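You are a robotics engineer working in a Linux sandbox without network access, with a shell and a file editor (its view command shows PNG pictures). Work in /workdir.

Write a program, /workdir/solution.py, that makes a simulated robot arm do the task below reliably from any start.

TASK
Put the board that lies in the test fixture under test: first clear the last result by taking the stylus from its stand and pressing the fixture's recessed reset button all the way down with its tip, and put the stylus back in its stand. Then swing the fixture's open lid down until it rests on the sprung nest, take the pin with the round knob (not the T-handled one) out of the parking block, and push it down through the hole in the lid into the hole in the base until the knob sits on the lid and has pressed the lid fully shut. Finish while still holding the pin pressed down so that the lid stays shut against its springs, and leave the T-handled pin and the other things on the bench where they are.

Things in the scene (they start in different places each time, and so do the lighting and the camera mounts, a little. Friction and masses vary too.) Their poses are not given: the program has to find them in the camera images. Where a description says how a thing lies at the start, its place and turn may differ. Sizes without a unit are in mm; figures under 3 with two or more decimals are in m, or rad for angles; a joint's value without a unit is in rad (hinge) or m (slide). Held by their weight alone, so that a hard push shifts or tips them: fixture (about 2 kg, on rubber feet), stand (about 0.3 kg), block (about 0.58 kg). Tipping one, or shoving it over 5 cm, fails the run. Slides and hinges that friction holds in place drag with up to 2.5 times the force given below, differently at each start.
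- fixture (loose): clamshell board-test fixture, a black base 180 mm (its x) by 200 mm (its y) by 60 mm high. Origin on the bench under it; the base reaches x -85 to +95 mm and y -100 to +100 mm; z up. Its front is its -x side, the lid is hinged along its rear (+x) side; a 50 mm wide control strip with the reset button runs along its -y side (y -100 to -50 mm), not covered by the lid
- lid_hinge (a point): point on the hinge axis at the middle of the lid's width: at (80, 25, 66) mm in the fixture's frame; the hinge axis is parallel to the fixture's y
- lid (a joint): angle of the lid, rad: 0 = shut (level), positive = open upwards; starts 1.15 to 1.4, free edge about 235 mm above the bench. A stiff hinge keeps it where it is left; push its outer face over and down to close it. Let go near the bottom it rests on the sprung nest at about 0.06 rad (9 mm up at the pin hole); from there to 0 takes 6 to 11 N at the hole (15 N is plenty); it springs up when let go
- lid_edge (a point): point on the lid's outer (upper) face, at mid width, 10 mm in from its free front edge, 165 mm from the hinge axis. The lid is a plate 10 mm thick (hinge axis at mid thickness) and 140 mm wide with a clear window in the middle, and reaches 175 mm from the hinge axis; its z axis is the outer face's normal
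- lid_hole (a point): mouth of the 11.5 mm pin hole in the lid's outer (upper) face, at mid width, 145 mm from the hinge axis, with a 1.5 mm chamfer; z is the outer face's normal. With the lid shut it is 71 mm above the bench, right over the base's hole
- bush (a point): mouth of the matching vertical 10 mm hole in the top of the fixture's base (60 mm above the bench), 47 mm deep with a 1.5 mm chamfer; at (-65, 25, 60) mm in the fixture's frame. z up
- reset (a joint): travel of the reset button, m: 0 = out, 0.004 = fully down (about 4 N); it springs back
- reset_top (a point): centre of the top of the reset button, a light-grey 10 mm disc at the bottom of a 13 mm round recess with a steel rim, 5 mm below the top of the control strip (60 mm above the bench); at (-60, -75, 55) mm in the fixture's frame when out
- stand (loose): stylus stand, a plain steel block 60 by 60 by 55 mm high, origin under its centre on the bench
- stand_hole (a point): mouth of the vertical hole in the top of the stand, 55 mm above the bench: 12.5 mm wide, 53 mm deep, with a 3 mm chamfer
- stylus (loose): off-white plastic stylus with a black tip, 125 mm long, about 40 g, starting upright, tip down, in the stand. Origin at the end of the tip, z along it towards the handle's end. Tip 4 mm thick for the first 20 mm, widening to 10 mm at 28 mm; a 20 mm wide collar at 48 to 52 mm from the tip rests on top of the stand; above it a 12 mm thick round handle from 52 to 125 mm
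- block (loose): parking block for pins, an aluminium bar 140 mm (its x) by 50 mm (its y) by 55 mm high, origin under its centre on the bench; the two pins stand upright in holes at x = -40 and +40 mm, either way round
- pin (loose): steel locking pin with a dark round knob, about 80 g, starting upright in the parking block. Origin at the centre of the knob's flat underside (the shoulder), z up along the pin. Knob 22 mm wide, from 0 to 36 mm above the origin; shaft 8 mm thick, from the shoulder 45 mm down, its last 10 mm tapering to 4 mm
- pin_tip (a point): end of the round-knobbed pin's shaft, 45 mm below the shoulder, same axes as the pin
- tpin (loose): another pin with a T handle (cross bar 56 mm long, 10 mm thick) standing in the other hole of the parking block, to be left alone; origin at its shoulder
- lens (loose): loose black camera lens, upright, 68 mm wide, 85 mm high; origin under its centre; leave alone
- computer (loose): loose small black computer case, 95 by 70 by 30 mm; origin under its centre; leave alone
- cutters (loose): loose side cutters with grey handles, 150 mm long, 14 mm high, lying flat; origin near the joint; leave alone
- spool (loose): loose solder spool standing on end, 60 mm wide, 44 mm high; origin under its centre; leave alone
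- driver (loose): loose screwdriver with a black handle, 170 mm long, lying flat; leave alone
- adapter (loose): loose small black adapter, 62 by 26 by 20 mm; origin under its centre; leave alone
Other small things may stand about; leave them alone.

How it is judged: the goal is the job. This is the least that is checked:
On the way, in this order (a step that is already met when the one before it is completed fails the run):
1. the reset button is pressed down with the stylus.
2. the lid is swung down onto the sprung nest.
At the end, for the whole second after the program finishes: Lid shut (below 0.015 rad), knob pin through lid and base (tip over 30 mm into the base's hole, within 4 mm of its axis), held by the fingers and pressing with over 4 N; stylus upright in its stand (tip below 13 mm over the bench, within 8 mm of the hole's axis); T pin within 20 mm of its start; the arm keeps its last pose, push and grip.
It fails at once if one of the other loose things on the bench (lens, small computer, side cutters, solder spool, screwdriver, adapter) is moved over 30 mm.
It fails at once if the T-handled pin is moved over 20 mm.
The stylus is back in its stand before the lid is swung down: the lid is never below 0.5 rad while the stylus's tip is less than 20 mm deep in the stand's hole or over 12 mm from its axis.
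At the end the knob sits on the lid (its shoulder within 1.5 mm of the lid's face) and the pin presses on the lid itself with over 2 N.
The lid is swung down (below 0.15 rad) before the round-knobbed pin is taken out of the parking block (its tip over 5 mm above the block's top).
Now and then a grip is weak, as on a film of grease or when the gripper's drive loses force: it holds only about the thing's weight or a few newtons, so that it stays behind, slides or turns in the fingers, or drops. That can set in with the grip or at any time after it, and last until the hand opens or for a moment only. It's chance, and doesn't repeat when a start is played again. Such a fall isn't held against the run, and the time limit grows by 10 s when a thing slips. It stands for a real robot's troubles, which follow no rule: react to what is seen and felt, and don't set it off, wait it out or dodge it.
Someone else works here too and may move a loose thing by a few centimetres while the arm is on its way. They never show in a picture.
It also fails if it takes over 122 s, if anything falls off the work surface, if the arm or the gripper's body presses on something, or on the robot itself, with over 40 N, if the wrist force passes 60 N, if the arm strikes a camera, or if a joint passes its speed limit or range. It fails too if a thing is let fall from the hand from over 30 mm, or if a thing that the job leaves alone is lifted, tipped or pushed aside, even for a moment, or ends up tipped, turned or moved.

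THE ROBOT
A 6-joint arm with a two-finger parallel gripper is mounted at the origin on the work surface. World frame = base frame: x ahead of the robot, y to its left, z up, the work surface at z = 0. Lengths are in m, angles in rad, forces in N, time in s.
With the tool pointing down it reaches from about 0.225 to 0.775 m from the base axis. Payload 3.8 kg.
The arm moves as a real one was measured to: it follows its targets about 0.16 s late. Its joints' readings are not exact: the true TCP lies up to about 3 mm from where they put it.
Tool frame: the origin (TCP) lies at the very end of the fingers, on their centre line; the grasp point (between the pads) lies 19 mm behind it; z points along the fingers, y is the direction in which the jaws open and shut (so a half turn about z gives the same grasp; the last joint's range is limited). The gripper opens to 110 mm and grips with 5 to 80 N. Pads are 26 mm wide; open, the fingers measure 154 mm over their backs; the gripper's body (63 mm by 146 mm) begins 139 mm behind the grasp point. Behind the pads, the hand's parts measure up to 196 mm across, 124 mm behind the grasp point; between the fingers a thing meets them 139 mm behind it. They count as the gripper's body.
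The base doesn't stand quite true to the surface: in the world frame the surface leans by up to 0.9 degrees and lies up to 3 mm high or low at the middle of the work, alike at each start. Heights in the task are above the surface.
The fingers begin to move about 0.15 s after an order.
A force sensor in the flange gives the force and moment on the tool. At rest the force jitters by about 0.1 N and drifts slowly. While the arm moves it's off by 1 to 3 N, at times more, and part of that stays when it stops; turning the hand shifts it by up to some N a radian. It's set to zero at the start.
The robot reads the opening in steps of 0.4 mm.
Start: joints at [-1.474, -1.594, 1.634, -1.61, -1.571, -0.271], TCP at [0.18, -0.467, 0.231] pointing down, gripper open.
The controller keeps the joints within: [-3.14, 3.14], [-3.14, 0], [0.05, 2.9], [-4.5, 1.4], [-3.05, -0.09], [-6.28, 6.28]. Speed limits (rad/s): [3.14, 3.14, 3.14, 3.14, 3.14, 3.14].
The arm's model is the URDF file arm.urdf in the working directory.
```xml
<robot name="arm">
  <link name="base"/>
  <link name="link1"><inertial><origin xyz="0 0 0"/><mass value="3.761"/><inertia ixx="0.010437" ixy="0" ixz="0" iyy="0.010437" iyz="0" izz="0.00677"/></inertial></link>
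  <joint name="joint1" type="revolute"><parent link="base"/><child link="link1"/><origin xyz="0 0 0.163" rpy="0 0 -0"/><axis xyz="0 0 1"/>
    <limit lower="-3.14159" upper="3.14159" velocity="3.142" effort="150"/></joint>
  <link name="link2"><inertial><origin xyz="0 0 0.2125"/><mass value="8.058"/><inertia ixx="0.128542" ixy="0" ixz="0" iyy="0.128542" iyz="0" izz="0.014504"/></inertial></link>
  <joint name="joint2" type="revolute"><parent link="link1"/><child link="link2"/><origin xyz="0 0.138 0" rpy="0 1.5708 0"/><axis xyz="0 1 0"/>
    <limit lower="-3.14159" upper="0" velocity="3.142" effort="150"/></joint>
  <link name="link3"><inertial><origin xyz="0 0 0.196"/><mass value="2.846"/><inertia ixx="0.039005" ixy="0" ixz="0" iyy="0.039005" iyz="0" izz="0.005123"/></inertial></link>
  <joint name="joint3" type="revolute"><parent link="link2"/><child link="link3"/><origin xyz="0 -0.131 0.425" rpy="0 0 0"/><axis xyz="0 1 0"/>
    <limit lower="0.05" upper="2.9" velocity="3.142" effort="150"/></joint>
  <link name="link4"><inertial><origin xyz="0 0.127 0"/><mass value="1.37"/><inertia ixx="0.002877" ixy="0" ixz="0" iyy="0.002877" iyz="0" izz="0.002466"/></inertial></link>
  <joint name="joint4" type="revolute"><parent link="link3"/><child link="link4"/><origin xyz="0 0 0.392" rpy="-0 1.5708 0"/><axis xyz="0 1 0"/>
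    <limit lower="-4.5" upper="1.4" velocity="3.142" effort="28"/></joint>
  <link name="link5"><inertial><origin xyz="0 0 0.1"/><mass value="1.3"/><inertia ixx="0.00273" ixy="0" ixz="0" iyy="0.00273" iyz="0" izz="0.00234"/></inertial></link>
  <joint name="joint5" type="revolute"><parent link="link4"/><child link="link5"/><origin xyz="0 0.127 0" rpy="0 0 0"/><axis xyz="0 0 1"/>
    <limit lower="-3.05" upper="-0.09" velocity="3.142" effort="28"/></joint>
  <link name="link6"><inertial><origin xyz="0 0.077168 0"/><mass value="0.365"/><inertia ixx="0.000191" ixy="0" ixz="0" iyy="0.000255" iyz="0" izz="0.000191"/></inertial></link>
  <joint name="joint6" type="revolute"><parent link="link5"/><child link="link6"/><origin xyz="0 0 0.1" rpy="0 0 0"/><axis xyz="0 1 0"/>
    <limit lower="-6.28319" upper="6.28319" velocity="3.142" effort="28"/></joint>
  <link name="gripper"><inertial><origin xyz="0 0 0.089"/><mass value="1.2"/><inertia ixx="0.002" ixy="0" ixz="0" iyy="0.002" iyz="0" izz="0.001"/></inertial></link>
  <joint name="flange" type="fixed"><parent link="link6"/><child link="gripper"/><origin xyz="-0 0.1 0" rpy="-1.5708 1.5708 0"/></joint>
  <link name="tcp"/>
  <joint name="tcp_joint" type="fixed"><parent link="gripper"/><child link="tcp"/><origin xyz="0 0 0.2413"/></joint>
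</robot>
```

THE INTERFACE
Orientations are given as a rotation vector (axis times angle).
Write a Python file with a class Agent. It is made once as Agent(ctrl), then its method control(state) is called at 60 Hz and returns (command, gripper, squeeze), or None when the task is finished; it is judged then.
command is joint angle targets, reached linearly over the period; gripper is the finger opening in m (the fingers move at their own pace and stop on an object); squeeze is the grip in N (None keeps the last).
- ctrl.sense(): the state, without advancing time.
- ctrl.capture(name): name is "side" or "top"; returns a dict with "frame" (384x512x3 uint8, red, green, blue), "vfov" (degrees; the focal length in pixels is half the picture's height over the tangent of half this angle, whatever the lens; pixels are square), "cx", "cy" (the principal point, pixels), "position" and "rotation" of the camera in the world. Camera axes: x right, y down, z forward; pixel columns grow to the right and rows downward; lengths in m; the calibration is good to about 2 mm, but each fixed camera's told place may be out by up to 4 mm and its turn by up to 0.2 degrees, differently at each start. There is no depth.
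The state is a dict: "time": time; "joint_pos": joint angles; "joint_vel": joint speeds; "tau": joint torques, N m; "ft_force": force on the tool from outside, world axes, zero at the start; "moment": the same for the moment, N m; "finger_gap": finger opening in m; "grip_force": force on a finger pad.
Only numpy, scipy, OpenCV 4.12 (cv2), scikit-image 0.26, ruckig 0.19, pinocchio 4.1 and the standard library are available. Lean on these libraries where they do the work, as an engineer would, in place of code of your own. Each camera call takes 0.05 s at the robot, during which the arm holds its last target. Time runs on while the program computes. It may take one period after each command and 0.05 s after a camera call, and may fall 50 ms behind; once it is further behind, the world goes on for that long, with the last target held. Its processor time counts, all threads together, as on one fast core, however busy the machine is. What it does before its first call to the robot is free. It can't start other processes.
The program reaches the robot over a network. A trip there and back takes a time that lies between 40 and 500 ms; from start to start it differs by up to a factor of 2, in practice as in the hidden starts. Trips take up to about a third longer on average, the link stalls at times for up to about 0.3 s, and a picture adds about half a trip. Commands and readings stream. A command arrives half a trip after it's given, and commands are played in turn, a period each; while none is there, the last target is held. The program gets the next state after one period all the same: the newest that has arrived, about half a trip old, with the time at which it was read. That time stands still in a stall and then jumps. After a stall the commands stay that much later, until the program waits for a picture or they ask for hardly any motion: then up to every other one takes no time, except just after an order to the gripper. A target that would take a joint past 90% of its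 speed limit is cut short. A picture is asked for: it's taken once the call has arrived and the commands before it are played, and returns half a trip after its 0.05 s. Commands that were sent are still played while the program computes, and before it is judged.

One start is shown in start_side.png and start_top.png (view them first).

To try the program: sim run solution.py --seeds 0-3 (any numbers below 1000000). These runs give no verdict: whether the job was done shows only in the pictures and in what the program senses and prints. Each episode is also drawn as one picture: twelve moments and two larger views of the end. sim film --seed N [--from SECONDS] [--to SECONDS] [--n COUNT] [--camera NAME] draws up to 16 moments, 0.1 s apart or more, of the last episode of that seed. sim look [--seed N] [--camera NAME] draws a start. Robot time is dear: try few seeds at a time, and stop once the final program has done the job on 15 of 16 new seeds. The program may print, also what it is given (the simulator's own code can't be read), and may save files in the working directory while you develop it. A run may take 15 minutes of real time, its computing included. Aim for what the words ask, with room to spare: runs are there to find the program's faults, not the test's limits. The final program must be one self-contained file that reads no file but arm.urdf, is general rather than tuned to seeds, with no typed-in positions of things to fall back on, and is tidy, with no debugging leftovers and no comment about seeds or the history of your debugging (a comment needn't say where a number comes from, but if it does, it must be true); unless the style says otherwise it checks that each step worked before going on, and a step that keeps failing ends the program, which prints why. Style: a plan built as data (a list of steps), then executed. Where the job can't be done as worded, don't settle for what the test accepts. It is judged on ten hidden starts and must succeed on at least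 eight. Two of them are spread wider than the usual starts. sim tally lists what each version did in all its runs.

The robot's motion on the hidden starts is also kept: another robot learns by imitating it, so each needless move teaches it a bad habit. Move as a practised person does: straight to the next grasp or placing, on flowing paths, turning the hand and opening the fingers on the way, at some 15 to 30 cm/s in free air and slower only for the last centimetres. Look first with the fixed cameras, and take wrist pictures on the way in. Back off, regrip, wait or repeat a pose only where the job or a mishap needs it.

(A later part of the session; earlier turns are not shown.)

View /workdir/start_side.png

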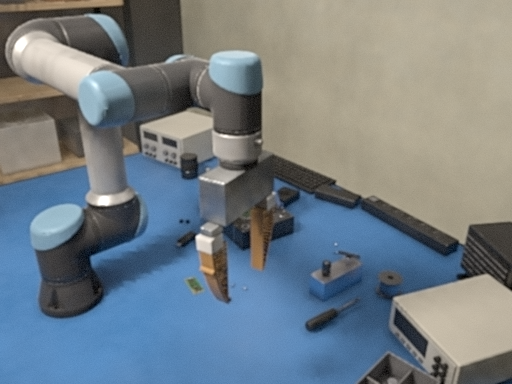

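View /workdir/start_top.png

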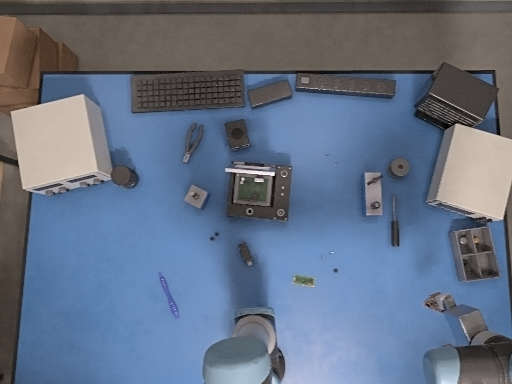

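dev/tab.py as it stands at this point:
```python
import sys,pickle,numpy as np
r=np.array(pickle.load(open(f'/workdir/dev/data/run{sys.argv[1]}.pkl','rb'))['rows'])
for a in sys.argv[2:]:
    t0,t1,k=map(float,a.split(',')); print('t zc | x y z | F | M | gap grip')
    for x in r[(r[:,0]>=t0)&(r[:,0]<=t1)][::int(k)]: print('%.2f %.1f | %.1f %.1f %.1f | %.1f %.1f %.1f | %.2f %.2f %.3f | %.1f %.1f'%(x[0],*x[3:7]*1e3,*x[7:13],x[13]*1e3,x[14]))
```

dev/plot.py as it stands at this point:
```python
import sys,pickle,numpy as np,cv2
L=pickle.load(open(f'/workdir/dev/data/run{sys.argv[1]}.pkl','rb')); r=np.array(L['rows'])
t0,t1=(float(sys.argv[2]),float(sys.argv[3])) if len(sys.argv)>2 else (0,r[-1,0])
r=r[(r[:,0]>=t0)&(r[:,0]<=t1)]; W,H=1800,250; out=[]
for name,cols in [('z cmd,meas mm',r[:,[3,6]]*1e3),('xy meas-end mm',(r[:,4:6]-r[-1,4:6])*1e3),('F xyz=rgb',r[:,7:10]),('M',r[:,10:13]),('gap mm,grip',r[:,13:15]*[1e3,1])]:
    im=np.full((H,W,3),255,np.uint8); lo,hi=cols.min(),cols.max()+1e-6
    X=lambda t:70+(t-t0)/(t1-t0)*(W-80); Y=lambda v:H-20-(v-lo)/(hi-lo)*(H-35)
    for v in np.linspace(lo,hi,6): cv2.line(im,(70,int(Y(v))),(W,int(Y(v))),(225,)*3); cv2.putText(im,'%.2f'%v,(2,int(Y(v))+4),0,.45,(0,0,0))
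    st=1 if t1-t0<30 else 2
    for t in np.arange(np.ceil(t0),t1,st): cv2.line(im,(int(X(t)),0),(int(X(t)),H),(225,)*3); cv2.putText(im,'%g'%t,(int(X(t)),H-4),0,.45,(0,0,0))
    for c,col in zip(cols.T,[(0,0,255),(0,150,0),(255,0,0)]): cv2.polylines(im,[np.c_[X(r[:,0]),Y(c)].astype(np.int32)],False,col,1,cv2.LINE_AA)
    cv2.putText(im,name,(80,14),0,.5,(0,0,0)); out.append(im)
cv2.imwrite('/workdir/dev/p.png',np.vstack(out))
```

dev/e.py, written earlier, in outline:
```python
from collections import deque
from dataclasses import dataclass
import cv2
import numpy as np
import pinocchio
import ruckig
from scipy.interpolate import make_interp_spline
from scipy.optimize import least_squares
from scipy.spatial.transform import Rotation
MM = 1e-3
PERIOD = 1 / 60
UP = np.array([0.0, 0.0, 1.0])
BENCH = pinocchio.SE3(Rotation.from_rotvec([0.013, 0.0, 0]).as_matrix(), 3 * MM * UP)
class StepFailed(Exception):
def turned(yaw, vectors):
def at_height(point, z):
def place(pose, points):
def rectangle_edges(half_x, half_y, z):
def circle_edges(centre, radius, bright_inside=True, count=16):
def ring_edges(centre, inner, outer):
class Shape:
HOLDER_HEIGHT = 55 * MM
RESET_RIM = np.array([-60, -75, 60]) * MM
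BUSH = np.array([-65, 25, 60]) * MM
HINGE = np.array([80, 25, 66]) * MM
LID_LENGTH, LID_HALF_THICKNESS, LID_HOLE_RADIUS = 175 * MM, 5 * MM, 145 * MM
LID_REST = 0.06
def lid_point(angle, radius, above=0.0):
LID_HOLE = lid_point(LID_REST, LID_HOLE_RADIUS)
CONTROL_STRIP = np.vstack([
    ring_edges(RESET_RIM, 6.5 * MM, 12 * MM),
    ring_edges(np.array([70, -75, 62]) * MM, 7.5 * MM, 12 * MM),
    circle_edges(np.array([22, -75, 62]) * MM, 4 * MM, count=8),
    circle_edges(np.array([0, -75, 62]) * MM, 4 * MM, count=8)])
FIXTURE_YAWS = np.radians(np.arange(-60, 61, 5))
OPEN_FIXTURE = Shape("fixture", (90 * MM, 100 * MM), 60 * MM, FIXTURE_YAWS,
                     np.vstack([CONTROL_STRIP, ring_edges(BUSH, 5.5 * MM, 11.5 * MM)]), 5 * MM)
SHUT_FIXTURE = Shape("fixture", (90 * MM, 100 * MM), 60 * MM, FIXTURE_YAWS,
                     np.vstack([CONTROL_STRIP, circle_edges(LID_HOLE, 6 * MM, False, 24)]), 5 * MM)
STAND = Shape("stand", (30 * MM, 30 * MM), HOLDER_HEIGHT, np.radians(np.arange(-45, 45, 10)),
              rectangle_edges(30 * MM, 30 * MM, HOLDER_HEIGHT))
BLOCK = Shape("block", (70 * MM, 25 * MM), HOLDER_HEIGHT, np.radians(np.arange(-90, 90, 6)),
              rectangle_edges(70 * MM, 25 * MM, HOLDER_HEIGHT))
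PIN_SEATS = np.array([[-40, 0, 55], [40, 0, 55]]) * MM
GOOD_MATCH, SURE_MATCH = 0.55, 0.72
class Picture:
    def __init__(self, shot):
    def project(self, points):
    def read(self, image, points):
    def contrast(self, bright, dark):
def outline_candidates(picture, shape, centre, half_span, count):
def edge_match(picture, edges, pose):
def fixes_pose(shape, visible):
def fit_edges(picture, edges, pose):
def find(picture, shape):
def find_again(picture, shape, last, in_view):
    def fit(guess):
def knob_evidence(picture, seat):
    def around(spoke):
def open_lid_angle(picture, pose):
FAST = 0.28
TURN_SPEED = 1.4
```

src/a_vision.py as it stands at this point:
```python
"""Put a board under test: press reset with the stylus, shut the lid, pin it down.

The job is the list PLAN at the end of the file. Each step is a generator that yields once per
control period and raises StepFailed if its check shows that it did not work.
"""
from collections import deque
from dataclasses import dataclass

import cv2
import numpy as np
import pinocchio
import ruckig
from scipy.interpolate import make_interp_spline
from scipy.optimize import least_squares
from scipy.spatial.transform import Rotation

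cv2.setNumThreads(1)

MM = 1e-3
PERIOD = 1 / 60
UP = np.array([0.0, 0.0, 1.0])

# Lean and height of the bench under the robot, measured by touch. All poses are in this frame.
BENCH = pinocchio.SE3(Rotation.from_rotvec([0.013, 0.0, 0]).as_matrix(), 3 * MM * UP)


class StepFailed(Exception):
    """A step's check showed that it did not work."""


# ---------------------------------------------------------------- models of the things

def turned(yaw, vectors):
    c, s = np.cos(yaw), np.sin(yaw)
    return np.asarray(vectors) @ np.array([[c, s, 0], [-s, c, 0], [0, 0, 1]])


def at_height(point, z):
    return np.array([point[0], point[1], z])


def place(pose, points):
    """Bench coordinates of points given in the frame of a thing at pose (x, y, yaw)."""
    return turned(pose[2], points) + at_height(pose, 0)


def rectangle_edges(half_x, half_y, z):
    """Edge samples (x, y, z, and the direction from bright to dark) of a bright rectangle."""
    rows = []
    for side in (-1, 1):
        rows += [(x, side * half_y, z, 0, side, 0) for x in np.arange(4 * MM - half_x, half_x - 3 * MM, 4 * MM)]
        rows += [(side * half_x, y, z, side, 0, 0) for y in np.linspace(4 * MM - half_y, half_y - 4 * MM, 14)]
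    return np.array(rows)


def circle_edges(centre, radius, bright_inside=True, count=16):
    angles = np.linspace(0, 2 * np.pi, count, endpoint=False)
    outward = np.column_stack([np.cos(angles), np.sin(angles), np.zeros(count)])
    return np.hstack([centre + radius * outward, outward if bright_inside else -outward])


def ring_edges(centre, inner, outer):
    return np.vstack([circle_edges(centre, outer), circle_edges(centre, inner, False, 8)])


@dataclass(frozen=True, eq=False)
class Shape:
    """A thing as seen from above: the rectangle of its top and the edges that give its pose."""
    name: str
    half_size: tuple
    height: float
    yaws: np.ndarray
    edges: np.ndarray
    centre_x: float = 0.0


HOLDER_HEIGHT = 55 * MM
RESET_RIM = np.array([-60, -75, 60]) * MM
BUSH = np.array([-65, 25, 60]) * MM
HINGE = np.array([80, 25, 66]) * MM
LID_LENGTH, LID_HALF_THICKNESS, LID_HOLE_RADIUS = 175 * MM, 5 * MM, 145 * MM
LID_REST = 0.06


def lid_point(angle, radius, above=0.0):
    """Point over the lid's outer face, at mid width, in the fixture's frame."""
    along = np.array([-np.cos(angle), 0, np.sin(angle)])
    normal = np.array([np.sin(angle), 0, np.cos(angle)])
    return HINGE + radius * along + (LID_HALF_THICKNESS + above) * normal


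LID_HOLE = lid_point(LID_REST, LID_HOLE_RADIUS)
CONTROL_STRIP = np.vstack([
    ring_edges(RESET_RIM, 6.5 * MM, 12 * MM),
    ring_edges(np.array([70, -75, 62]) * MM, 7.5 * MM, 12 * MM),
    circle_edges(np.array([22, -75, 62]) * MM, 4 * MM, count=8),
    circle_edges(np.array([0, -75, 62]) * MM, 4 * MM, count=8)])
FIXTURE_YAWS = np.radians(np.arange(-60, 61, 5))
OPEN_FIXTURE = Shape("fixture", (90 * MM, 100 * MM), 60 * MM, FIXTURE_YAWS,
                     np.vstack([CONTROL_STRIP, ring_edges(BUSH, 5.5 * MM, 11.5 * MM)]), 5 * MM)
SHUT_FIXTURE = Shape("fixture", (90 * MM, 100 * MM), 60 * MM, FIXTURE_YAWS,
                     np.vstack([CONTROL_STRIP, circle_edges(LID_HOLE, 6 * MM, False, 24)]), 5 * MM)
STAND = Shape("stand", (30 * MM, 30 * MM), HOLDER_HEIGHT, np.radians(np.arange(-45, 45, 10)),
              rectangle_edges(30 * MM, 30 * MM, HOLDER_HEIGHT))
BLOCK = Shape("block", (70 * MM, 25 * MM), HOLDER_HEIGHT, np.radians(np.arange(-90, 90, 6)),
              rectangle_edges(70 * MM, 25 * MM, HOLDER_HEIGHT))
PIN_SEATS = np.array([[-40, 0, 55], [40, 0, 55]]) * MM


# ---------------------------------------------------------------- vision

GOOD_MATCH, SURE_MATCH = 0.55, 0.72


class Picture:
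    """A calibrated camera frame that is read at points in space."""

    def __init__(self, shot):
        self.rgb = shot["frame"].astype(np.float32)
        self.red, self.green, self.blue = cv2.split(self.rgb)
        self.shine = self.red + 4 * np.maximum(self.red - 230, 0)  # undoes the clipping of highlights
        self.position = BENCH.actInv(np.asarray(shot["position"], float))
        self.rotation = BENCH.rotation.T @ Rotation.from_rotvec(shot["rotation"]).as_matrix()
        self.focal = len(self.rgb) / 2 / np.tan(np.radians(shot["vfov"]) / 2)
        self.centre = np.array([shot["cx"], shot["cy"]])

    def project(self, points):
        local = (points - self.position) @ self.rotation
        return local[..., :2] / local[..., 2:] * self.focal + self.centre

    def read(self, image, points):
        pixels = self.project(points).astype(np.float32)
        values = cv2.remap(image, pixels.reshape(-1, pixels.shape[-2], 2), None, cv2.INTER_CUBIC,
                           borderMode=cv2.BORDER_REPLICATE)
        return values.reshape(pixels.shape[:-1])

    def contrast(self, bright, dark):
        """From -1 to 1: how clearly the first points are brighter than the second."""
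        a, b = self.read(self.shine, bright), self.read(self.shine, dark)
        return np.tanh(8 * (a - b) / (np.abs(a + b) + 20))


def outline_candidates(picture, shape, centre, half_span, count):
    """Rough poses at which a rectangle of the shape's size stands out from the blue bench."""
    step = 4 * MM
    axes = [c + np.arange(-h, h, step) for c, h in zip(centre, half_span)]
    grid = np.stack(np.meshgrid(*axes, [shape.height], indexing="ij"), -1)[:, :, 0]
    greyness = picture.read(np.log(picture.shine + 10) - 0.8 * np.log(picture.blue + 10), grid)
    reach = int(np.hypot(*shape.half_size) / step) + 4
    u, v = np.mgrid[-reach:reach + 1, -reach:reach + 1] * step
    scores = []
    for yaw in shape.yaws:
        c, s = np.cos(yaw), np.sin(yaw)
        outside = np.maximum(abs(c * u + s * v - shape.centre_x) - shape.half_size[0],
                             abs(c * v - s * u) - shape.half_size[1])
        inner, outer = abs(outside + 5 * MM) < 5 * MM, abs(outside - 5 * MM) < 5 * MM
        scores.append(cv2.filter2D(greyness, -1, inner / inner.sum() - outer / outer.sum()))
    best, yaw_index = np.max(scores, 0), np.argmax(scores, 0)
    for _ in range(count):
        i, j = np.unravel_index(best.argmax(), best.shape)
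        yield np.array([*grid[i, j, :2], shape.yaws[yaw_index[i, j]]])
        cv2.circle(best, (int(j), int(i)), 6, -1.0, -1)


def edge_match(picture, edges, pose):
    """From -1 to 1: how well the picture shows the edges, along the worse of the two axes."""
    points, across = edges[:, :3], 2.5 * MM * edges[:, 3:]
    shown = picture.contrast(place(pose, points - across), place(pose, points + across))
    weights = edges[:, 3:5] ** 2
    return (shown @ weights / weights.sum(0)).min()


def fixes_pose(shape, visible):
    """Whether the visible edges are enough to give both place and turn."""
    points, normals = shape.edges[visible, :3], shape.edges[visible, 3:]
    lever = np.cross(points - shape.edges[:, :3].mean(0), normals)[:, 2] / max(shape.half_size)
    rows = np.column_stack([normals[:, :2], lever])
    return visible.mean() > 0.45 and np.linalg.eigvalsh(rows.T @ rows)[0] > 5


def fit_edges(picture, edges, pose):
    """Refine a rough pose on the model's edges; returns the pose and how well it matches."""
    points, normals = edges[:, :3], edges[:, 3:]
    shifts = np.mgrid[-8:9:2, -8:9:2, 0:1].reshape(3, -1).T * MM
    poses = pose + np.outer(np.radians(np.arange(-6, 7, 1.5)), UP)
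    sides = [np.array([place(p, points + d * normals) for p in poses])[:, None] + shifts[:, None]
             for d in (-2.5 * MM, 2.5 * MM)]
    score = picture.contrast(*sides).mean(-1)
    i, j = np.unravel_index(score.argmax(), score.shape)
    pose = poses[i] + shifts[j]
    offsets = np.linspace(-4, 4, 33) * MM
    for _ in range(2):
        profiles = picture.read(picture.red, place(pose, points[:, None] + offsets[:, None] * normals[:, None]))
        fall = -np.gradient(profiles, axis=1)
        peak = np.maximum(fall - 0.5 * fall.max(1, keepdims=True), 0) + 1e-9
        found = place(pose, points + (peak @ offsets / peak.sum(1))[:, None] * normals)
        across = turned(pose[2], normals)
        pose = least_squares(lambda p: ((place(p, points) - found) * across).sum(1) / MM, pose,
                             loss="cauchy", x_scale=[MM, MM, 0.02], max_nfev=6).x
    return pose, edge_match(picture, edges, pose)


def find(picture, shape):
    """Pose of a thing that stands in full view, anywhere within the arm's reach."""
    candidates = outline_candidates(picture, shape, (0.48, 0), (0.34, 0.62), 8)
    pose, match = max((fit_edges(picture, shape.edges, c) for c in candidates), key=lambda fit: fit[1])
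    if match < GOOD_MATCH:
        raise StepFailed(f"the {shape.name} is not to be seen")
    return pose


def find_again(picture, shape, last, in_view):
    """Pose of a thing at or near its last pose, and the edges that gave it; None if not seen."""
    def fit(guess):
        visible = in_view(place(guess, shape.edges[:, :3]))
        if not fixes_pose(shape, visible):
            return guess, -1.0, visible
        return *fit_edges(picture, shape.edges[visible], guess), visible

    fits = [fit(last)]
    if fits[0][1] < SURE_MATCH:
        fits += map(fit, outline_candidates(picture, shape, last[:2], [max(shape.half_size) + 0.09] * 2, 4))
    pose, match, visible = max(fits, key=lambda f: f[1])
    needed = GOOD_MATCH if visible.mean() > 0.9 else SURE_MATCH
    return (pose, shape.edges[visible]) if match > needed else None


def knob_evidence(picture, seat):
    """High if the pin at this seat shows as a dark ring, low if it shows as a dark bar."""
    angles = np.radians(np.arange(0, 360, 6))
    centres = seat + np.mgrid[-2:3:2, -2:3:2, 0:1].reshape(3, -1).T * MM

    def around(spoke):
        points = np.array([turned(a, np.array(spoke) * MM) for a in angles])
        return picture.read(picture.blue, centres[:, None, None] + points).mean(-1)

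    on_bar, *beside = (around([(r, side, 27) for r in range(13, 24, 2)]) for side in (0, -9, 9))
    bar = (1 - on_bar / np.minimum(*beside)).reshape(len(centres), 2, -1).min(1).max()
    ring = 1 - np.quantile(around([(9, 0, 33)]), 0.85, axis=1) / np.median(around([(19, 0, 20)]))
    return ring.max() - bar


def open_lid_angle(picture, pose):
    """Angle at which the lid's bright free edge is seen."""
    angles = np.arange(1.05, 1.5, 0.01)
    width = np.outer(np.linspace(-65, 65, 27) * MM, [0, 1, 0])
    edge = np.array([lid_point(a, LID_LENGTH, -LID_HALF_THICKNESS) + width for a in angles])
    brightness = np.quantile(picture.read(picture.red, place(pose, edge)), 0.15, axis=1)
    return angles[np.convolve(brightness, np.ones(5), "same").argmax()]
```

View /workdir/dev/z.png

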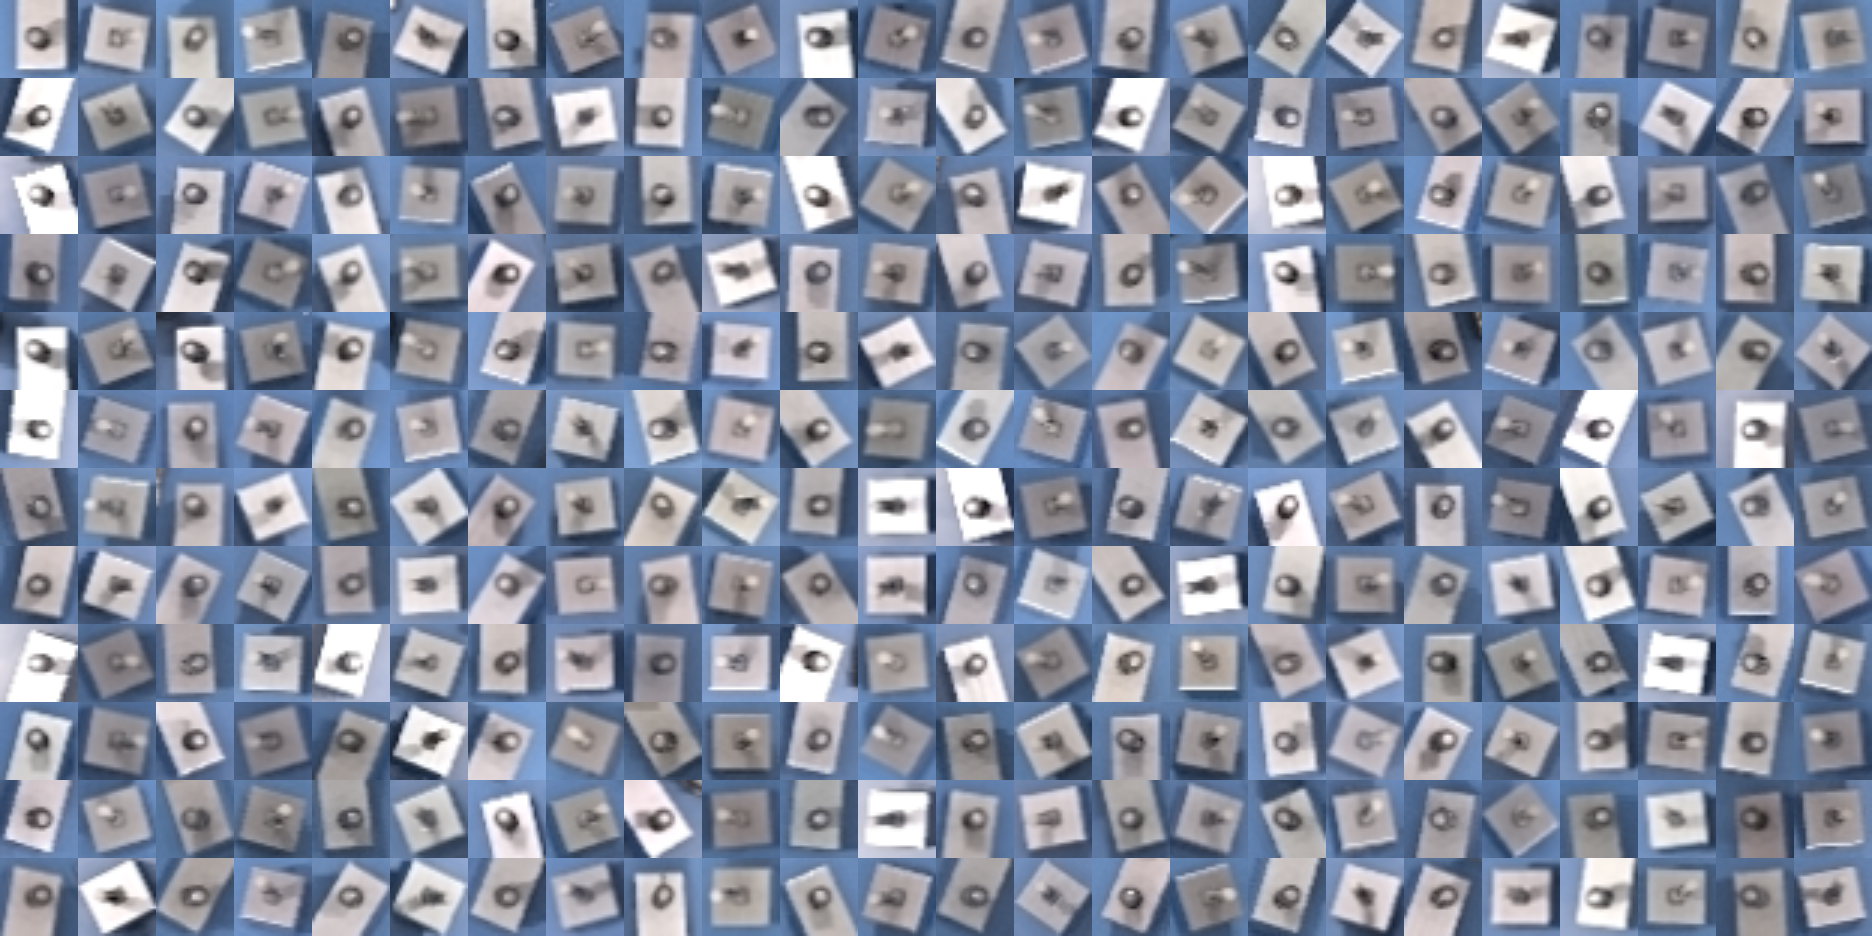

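```bash
cd /workdir; cat > dev/t2.py <<'E'
import sys,pickle,time; sys.path.insert(0,'src')
from a_vision import *
for s in range(16):
    p=Picture(pickle.load(open(f'dev/data/s{s}.pkl','rb'))['top'][0]); o=[]
    for S in (OPEN_FIXTURE,STAND,BLOCK):
        q=find(p,S); r=np.random.default_rng(0)
        d=np.array([fit_edges(p,S.edges,q+r.uniform(-1,1,3)*[.004,.004,.05])[0]-q for _ in range(12)])
        o.append(np.round(np.abs(d).max(0)*1e3,1))
    print(s,*o)
for s in (2,3): print([round(x[0],1) for x in pickle.load(open(f'dev/data/run{s}.pkl','rb'))['pics']])
E
python3 dev/t2.py; python3 dev/tab.py 2 9,12.3,12; python3 dev/tab.py 3 3,5,15; python3 dev/plot.py 0
```

View /workdir/dev/p.png

```text
0 [0.  0.  0.1] [1.2 0.4 7.4] [0.  2.4 7.9]
1 [0.  0.  0.3] [0. 0. 1.] [0.  0.1 0.7]
2 [0.  0.  0.3] [1.5 0.4 7.6] [0.  0.  0.4]
3 [0.  0.  0.1] [0.  0.  0.9] [ 0.1  0.8 10.8]
4 [0.  0.  0.2] [0.  0.  1.2] [0.  0.  0.4]
5 [0.  0.  0.2] [1.3 0.3 5.8] [1.2 0.2 1.1]
6 [0.  0.  0.2] [0.  0.  0.6] [0.  0.  0.4]
7 [0.  0.  0.1] [0.  0.  0.4] [0.  0.  0.4]
8 [0.  0.1 1. ] [0.  0.  1.4] [0.  0.  1.4]
9 [0.  0.  0.2] [0.3 0.7 7.9] [0.  0.1 1.9]
10 [0.  0.  0.3] [0.  0.  1.9] [0.  0.  0.6]
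11 [0.  0.  0.3] [0.  0.  0.6] [0.  0.  0.5]
12 [0.  0.  0.3] [0.  0.  0.9] [0.3 0.1 1.2]
13 [0.  0.  0.1] [0.  0.  0.5] [0.1 0.2 5.6]
14 [0.  0.  0.2] [0.  0.  0.9] [0.  0.  0.3]
15 [0.  0.  0.4] [ 0.4  0.4 12.7] [0.  0.  0.6]
[0.3, 4.1, 9.9, 26.2, 26.6]
[0.2, 3.0, 7.5, 12.5, 18.1, 23.9, 28.3]
t zc | x y z | F | M | gap grip
9.00 190.0 | 527.9 102.1 190.3 | -1.1 1.8 -0.5 | -0.04 -0.02 0.001 | 9.6 14.0
9.19 190.0 | 502.1 55.0 190.3 | 0.7 2.2 -1.4 | -0.04 -0.02 0.007 | 9.6 14.0
9.38 190.0 | 476.2 8.0 190.2 | -0.5 1.7 -0.3 | -0.05 -0.02 0.013 | 9.6 14.0
10.04 190.0 | 433.5 -67.9 190.0 | -0.1 1.9 -0.6 | -0.06 -0.01 0.003 | 9.6 14.0
10.23 190.0 | 433.4 -68.1 190.0 | 0.1 1.6 -0.9 | -0.05 -0.01 0.002 | 9.6 14.0
10.43 190.0 | 435.2 -68.4 190.0 | -0.9 1.5 -0.5 | -0.03 0.14 0.007 | 9.6 14.0
10.64 182.4 | 454.5 -71.2 190.2 | -0.3 2.0 -1.1 | -0.04 0.07 0.016 | 9.6 14.0
10.83 159.0 | 481.2 -75.0 190.1 | 0.3 0.6 -0.1 | -0.07 -0.19 0.010 | 9.6 14.0
11.03 135.1 | 491.7 -76.4 184.0 | 0.0 1.3 0.5 | -0.05 -0.08 0.009 | 9.6 14.0
11.22 124.0 | 492.9 -76.5 164.9 | -0.1 1.2 0.5 | -0.03 -0.03 0.013 | 9.6 14.0
11.43 121.7 | 492.9 -76.5 140.5 | 0.1 2.0 -0.4 | -0.04 -0.02 0.013 | 9.6 14.0
11.64 119.3 | 492.8 -76.4 125.9 | -0.1 1.9 -0.8 | -0.05 -0.02 0.008 | 9.6 14.0
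11.83 116.9 | 492.9 -76.4 122.4 | 0.5 1.4 0.2 | -0.04 -0.02 -0.003 | 9.6 14.0
12.04 114.5 | 492.9 -76.5 119.8 | 0.4 1.3 -0.1 | -0.04 -0.01 -0.003 | 9.6 14.0
12.24 117.8 | 493.2 -76.6 117.8 | -0.5 2.0 9.2 | 0.18 0.32 0.008 | 9.6 14.0
t zc | x y z | F | M | gap grip
3.04 167.0 | 555.2 -302.3 167.0 | -1.8 -0.3 -0.7 | -0.03 -0.03 -0.003 | 45.8 0.0
3.29 167.0 | 555.8 -302.1 167.0 | -2.1 -0.5 -0.6 | -0.04 0.01 0.005 | 45.8 0.0
3.53 166.0 | 559.9 -300.4 167.1 | -3.3 -0.5 -0.4 | -0.10 0.18 0.010 | 45.8 0.0
3.77 142.0 | 586.8 -289.0 167.2 | -1.6 0.2 -0.1 | -0.02 -0.03 0.007 | 45.8 0.0
4.03 112.0 | 608.7 -279.4 157.8 | -1.7 -0.3 0.3 | -0.01 -0.05 0.003 | 45.8 0.0
4.29 82.0 | 610.5 -278.7 129.2 | -1.5 -0.1 0.1 | -0.03 0.01 0.003 | 45.8 0.0
4.53 67.0 | 610.5 -278.6 100.4 | -2.5 0.0 -0.9 | -0.04 0.00 0.005 | 45.8 0.0
4.78 67.0 | 610.3 -278.5 73.4 | -2.1 -0.5 -1.0 | -0.03 0.01 0.000 | 45.8 0.0
```

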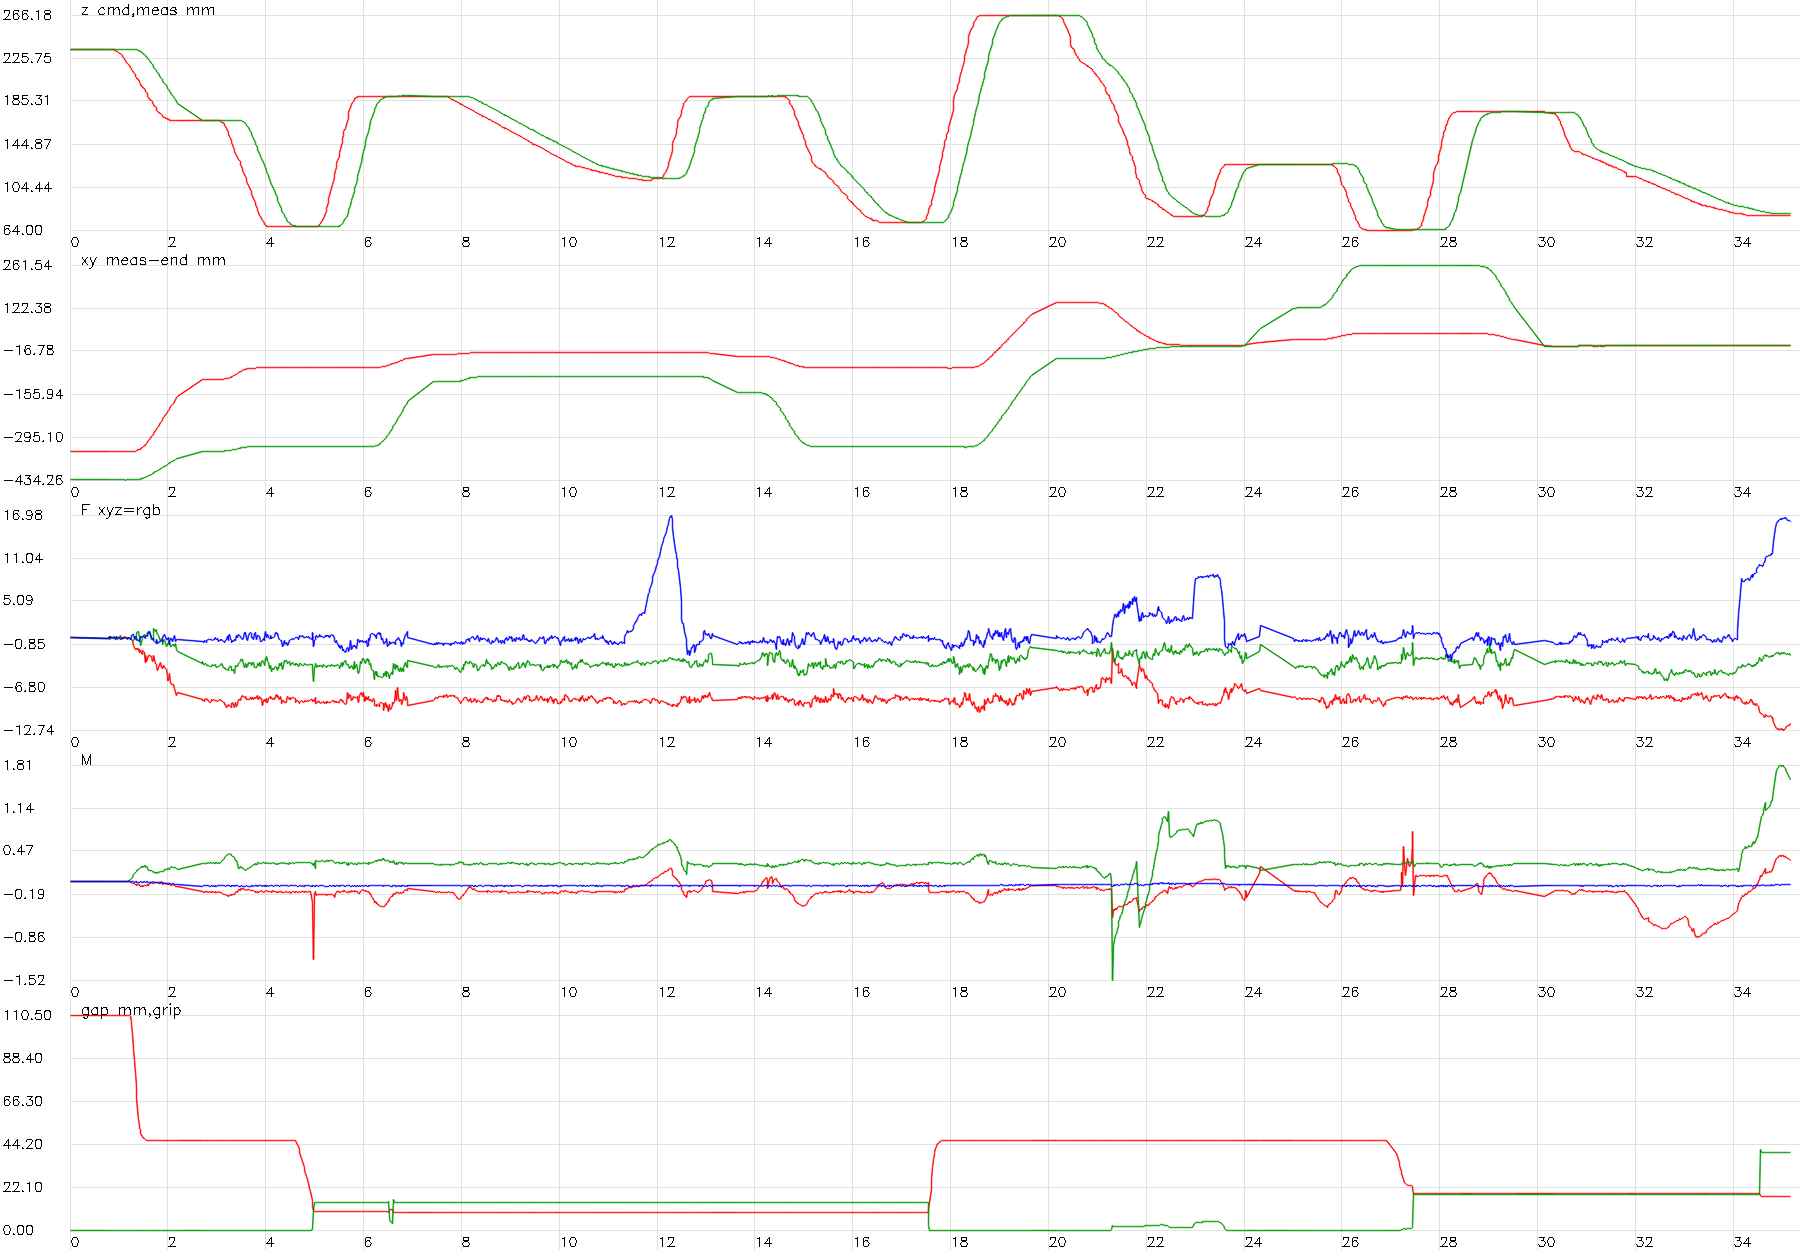

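```bash
cd /workdir; python3 - <<'E'
s=open('src/a_vision.py').read()
a=s.index("        pose = least_squares"); b=s.index("    return pose, edge_match")
s=s[:a]+'''        pose = pose + unit * least_squares(
            lambda change: ((place(pose + unit * change, points) - found) * across).sum(1) / MM, np.zeros(3),
            loss="soft_l1", f_scale=0.7, xtol=1e-2, ftol=1e-3).x
'''+s[b:]
s=s.replace("    offsets = np.linspace(-4, 4, 33) * MM\n    for _ in range(2):","    offsets, unit = np.linspace(-4, 4, 33) * MM, np.array([MM, MM, 0.02])\n    for _ in range(3):")
open('src/a_vision.py','w').write(s)
E
python3 dev/t2.py | head -16; cat src/[abc]_*.py > dev/e.py
cat > dev/cap.py <<'E'
import sys,pickle; sys.path.insert(0,'dev')
from e import *
arm=Arm(); rows=[]
for s in (0,1,3,6):
    o=[]
    for t,n,c,st in [x for x in pickle.load(open(f'dev/data/run{s}.pkl','rb'))['pics'] if x[1]=='top'][:7]:
        p=Picture(c); tcp,R=arm.forward(st['joint_pos']); cen=tcp-R[:,2]*(.3413+.052)
        u,v=np.meshgrid(np.arange(.07,-.07,-.0005),np.arange(.07,-.07,-.0005),indexing='ij'); g=cen+np.stack([u,v,0*u],-1)
        im=np.clip(np.dstack([p.read(x,g) for x in (p.blue,p.green,p.red)]),0,255).astype(np.uint8); cv2.circle(im,(140,140),76,(0,0,255),1); o.append(im)
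    rows.append(np.hstack(o))
cv2.imwrite('dev/z.png',np.vstack(rows))
E
python3 dev/cap.py
```

View /workdir/dev/z.png

```text
0 [0.  0.  0.1] [0.  0.  0.8] [0.  0.1 2.8]
1 [0.  0.  0.1] [0.  0.  0.4] [0.  0.  0.3]
2 [0.  0.  0.1] [0.  0.  0.7] [0.  0.  0.1]
3 [0.  0.  0.1] [0.  0.  0.5] [0.  0.  0.2]
4 [0.  0.  0.1] [0.  0.  0.5] [0.  0.  0.3]
5 [0.  0.  0.1] [0.  0.  0.6] [0.  0.  0.2]
6 [0. 0. 0.] [0.  0.  0.4] [0.  0.  0.1]
7 [0.  0.  0.1] [0.  0.  0.6] [0.  0.  0.4]
8 [0.1 0.1 1.7] [0.  0.  0.7] [0.  0.  0.2]
9 [0.  0.  0.2] [0.  0.  0.7] [0.  0.1 1.6]
10 [0.  0.  0.1] [0.  0.  0.3] [0.  0.  0.4]
11 [0.  0.  0.1] [0.  0.  0.4] [0.  0.  0.2]
12 [0.  0.  0.2] [0.  0.  0.4] [0.  0.  0.1]
13 [0.  0.  0.1] [0.  0.  0.5] [0.  0.  0.3]
14 [0.  0.  0.1] [0.  0.  0.9] [0.  0.  0.3]
15 [0.  0.  0.1] [0.  0.  0.4] [0.  0.  0.2]
```

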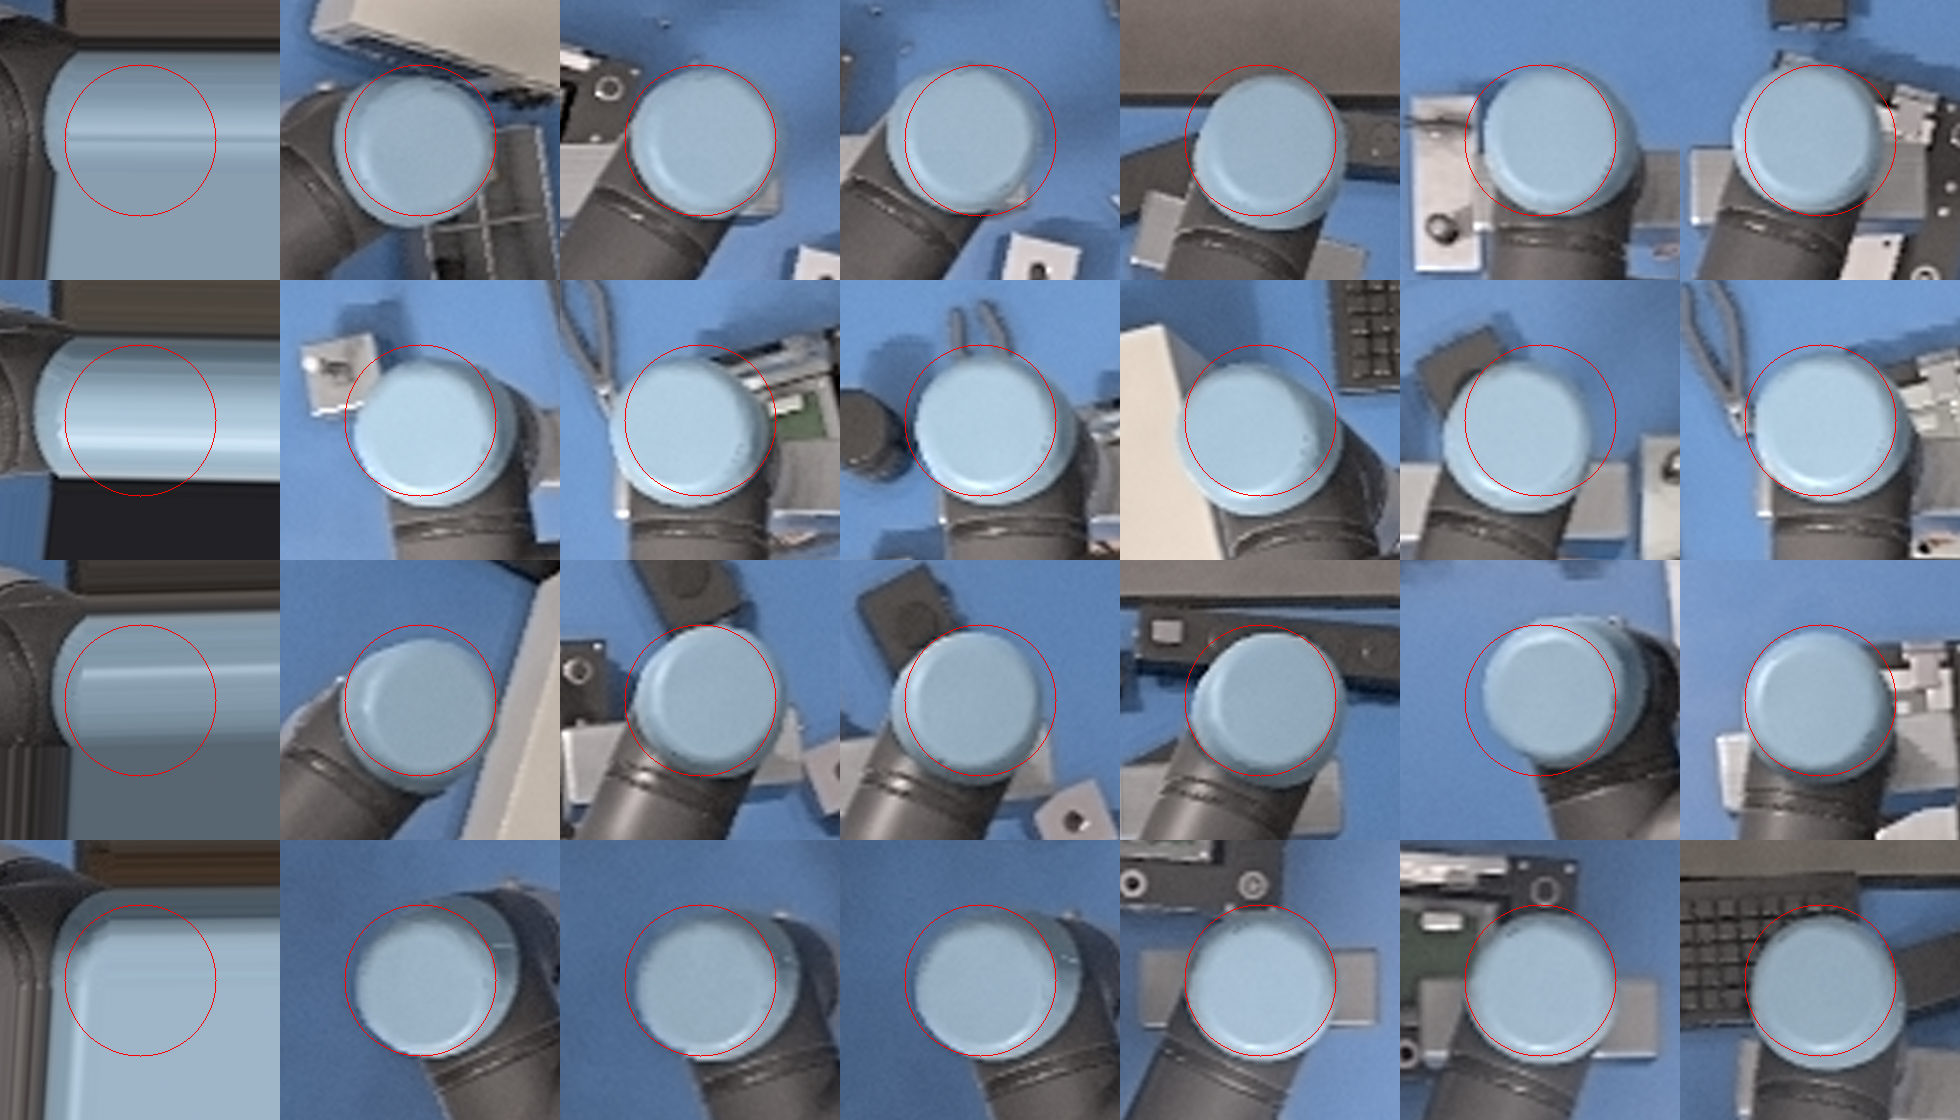

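```bash
cd /workdir; cat > dev/t3.py <<'E'
import sys,pickle; sys.path.insert(0,'dev')
from e import *
arm=Arm()
g=np.mgrid[-20:21:2,-20:21:2,0:1].reshape(3,-1).T*MM; g=g[np.linalg.norm(g,axis=1)<.021]
for s in map(int,sys.argv[1:]):
    P=[x for x in pickle.load(open(f'dev/data/run{s}.pkl','rb'))['pics'] if x[1]=='top']
    p0=Picture(P[0][2]); F,S,B=[find(p0,x) for x in (OPEN_FIXTURE,STAND,BLOCK)]; seat=max(PIN_SEATS,key=lambda x:knob_evidence(p0,place(B,x)))
    for t,n,c,st in P[1:]:
        p=Picture(c); iv=lambda x:arm.in_view(p.position,x,st['joint_pos']); o=[]
        for sh,q,pt in ((STAND,S,.055*UP),(BLOCK,B,seat)):
            f=find_again(p,sh,q,iv)
            o.append(np.corrcoef(p.read(p.green,place(f[0],pt)+g),p0.read(p0.green,place(q,pt)+g))[0,1] if f and iv(place(f[0],pt)+g).all() else np.nan)
        b=place(F,np.mgrid[-25:11:5,0:51:5,66:67].reshape(3,-1).T*MM); b=b[iv(b)]
        o.append(np.median(p.read(p.green/(p.red+1),b)) if len(b) else np.nan)
        o.append(knob_evidence(p,place(F,LID_HOLE)) if iv(place(F,LID_HOLE)+g).all() else np.nan)
        print(s,round(t,1),'held' if st['finger_gap']<.03 else '    ',np.round(o,2))
E
python3 dev/t3.py 0 1 6
```

```text
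0 2.7      [  nan  1.    1.1  -0.85]
0 7.4 held [ 0.72  1.    1.09 -0.88]
0 13.6 held [ 0.71  1.    1.09 -0.87]
0 20.1      [ 0.93  1.    1.02 -0.85]
0 25.0      [0.92  nan 0.95  nan]
0 30.1 held [0.95 0.45  nan  nan]
1 4.2      [  nan  0.96  1.1  -0.82]
1 9.7 held [0.42 1.    nan  nan]
1 15.2 held [0.41 1.    nan  nan]
1 20.9      [ nan 0.99  nan  nan]
1 26.3      [ 0.88   nan  0.97 -0.02]
1 31.4 held [0.87 0.53  nan  nan]
6 5.1      [ 0.94  0.95  1.08 -0.88]
6 7.8      [  nan  0.95  1.07 -0.83]
6 11.4 held [  nan  0.95  1.08 -0.86]
6 14.0 held [ 0.49  0.96  1.08 -0.82]
6 20.6 held [0.43 0.96 1.08  nan]
6 29.4      [ 0.92  0.95  1.02 -0.79]
6 36.2      [0.9  0.95 0.96  nan]
6 39.3      [ 0.92  0.98  0.96 -0.  ]
6 46.4 held [0.86 0.39 0.96  nan]
6 55.2 held [0.9  0.39 0.96  nan]
```

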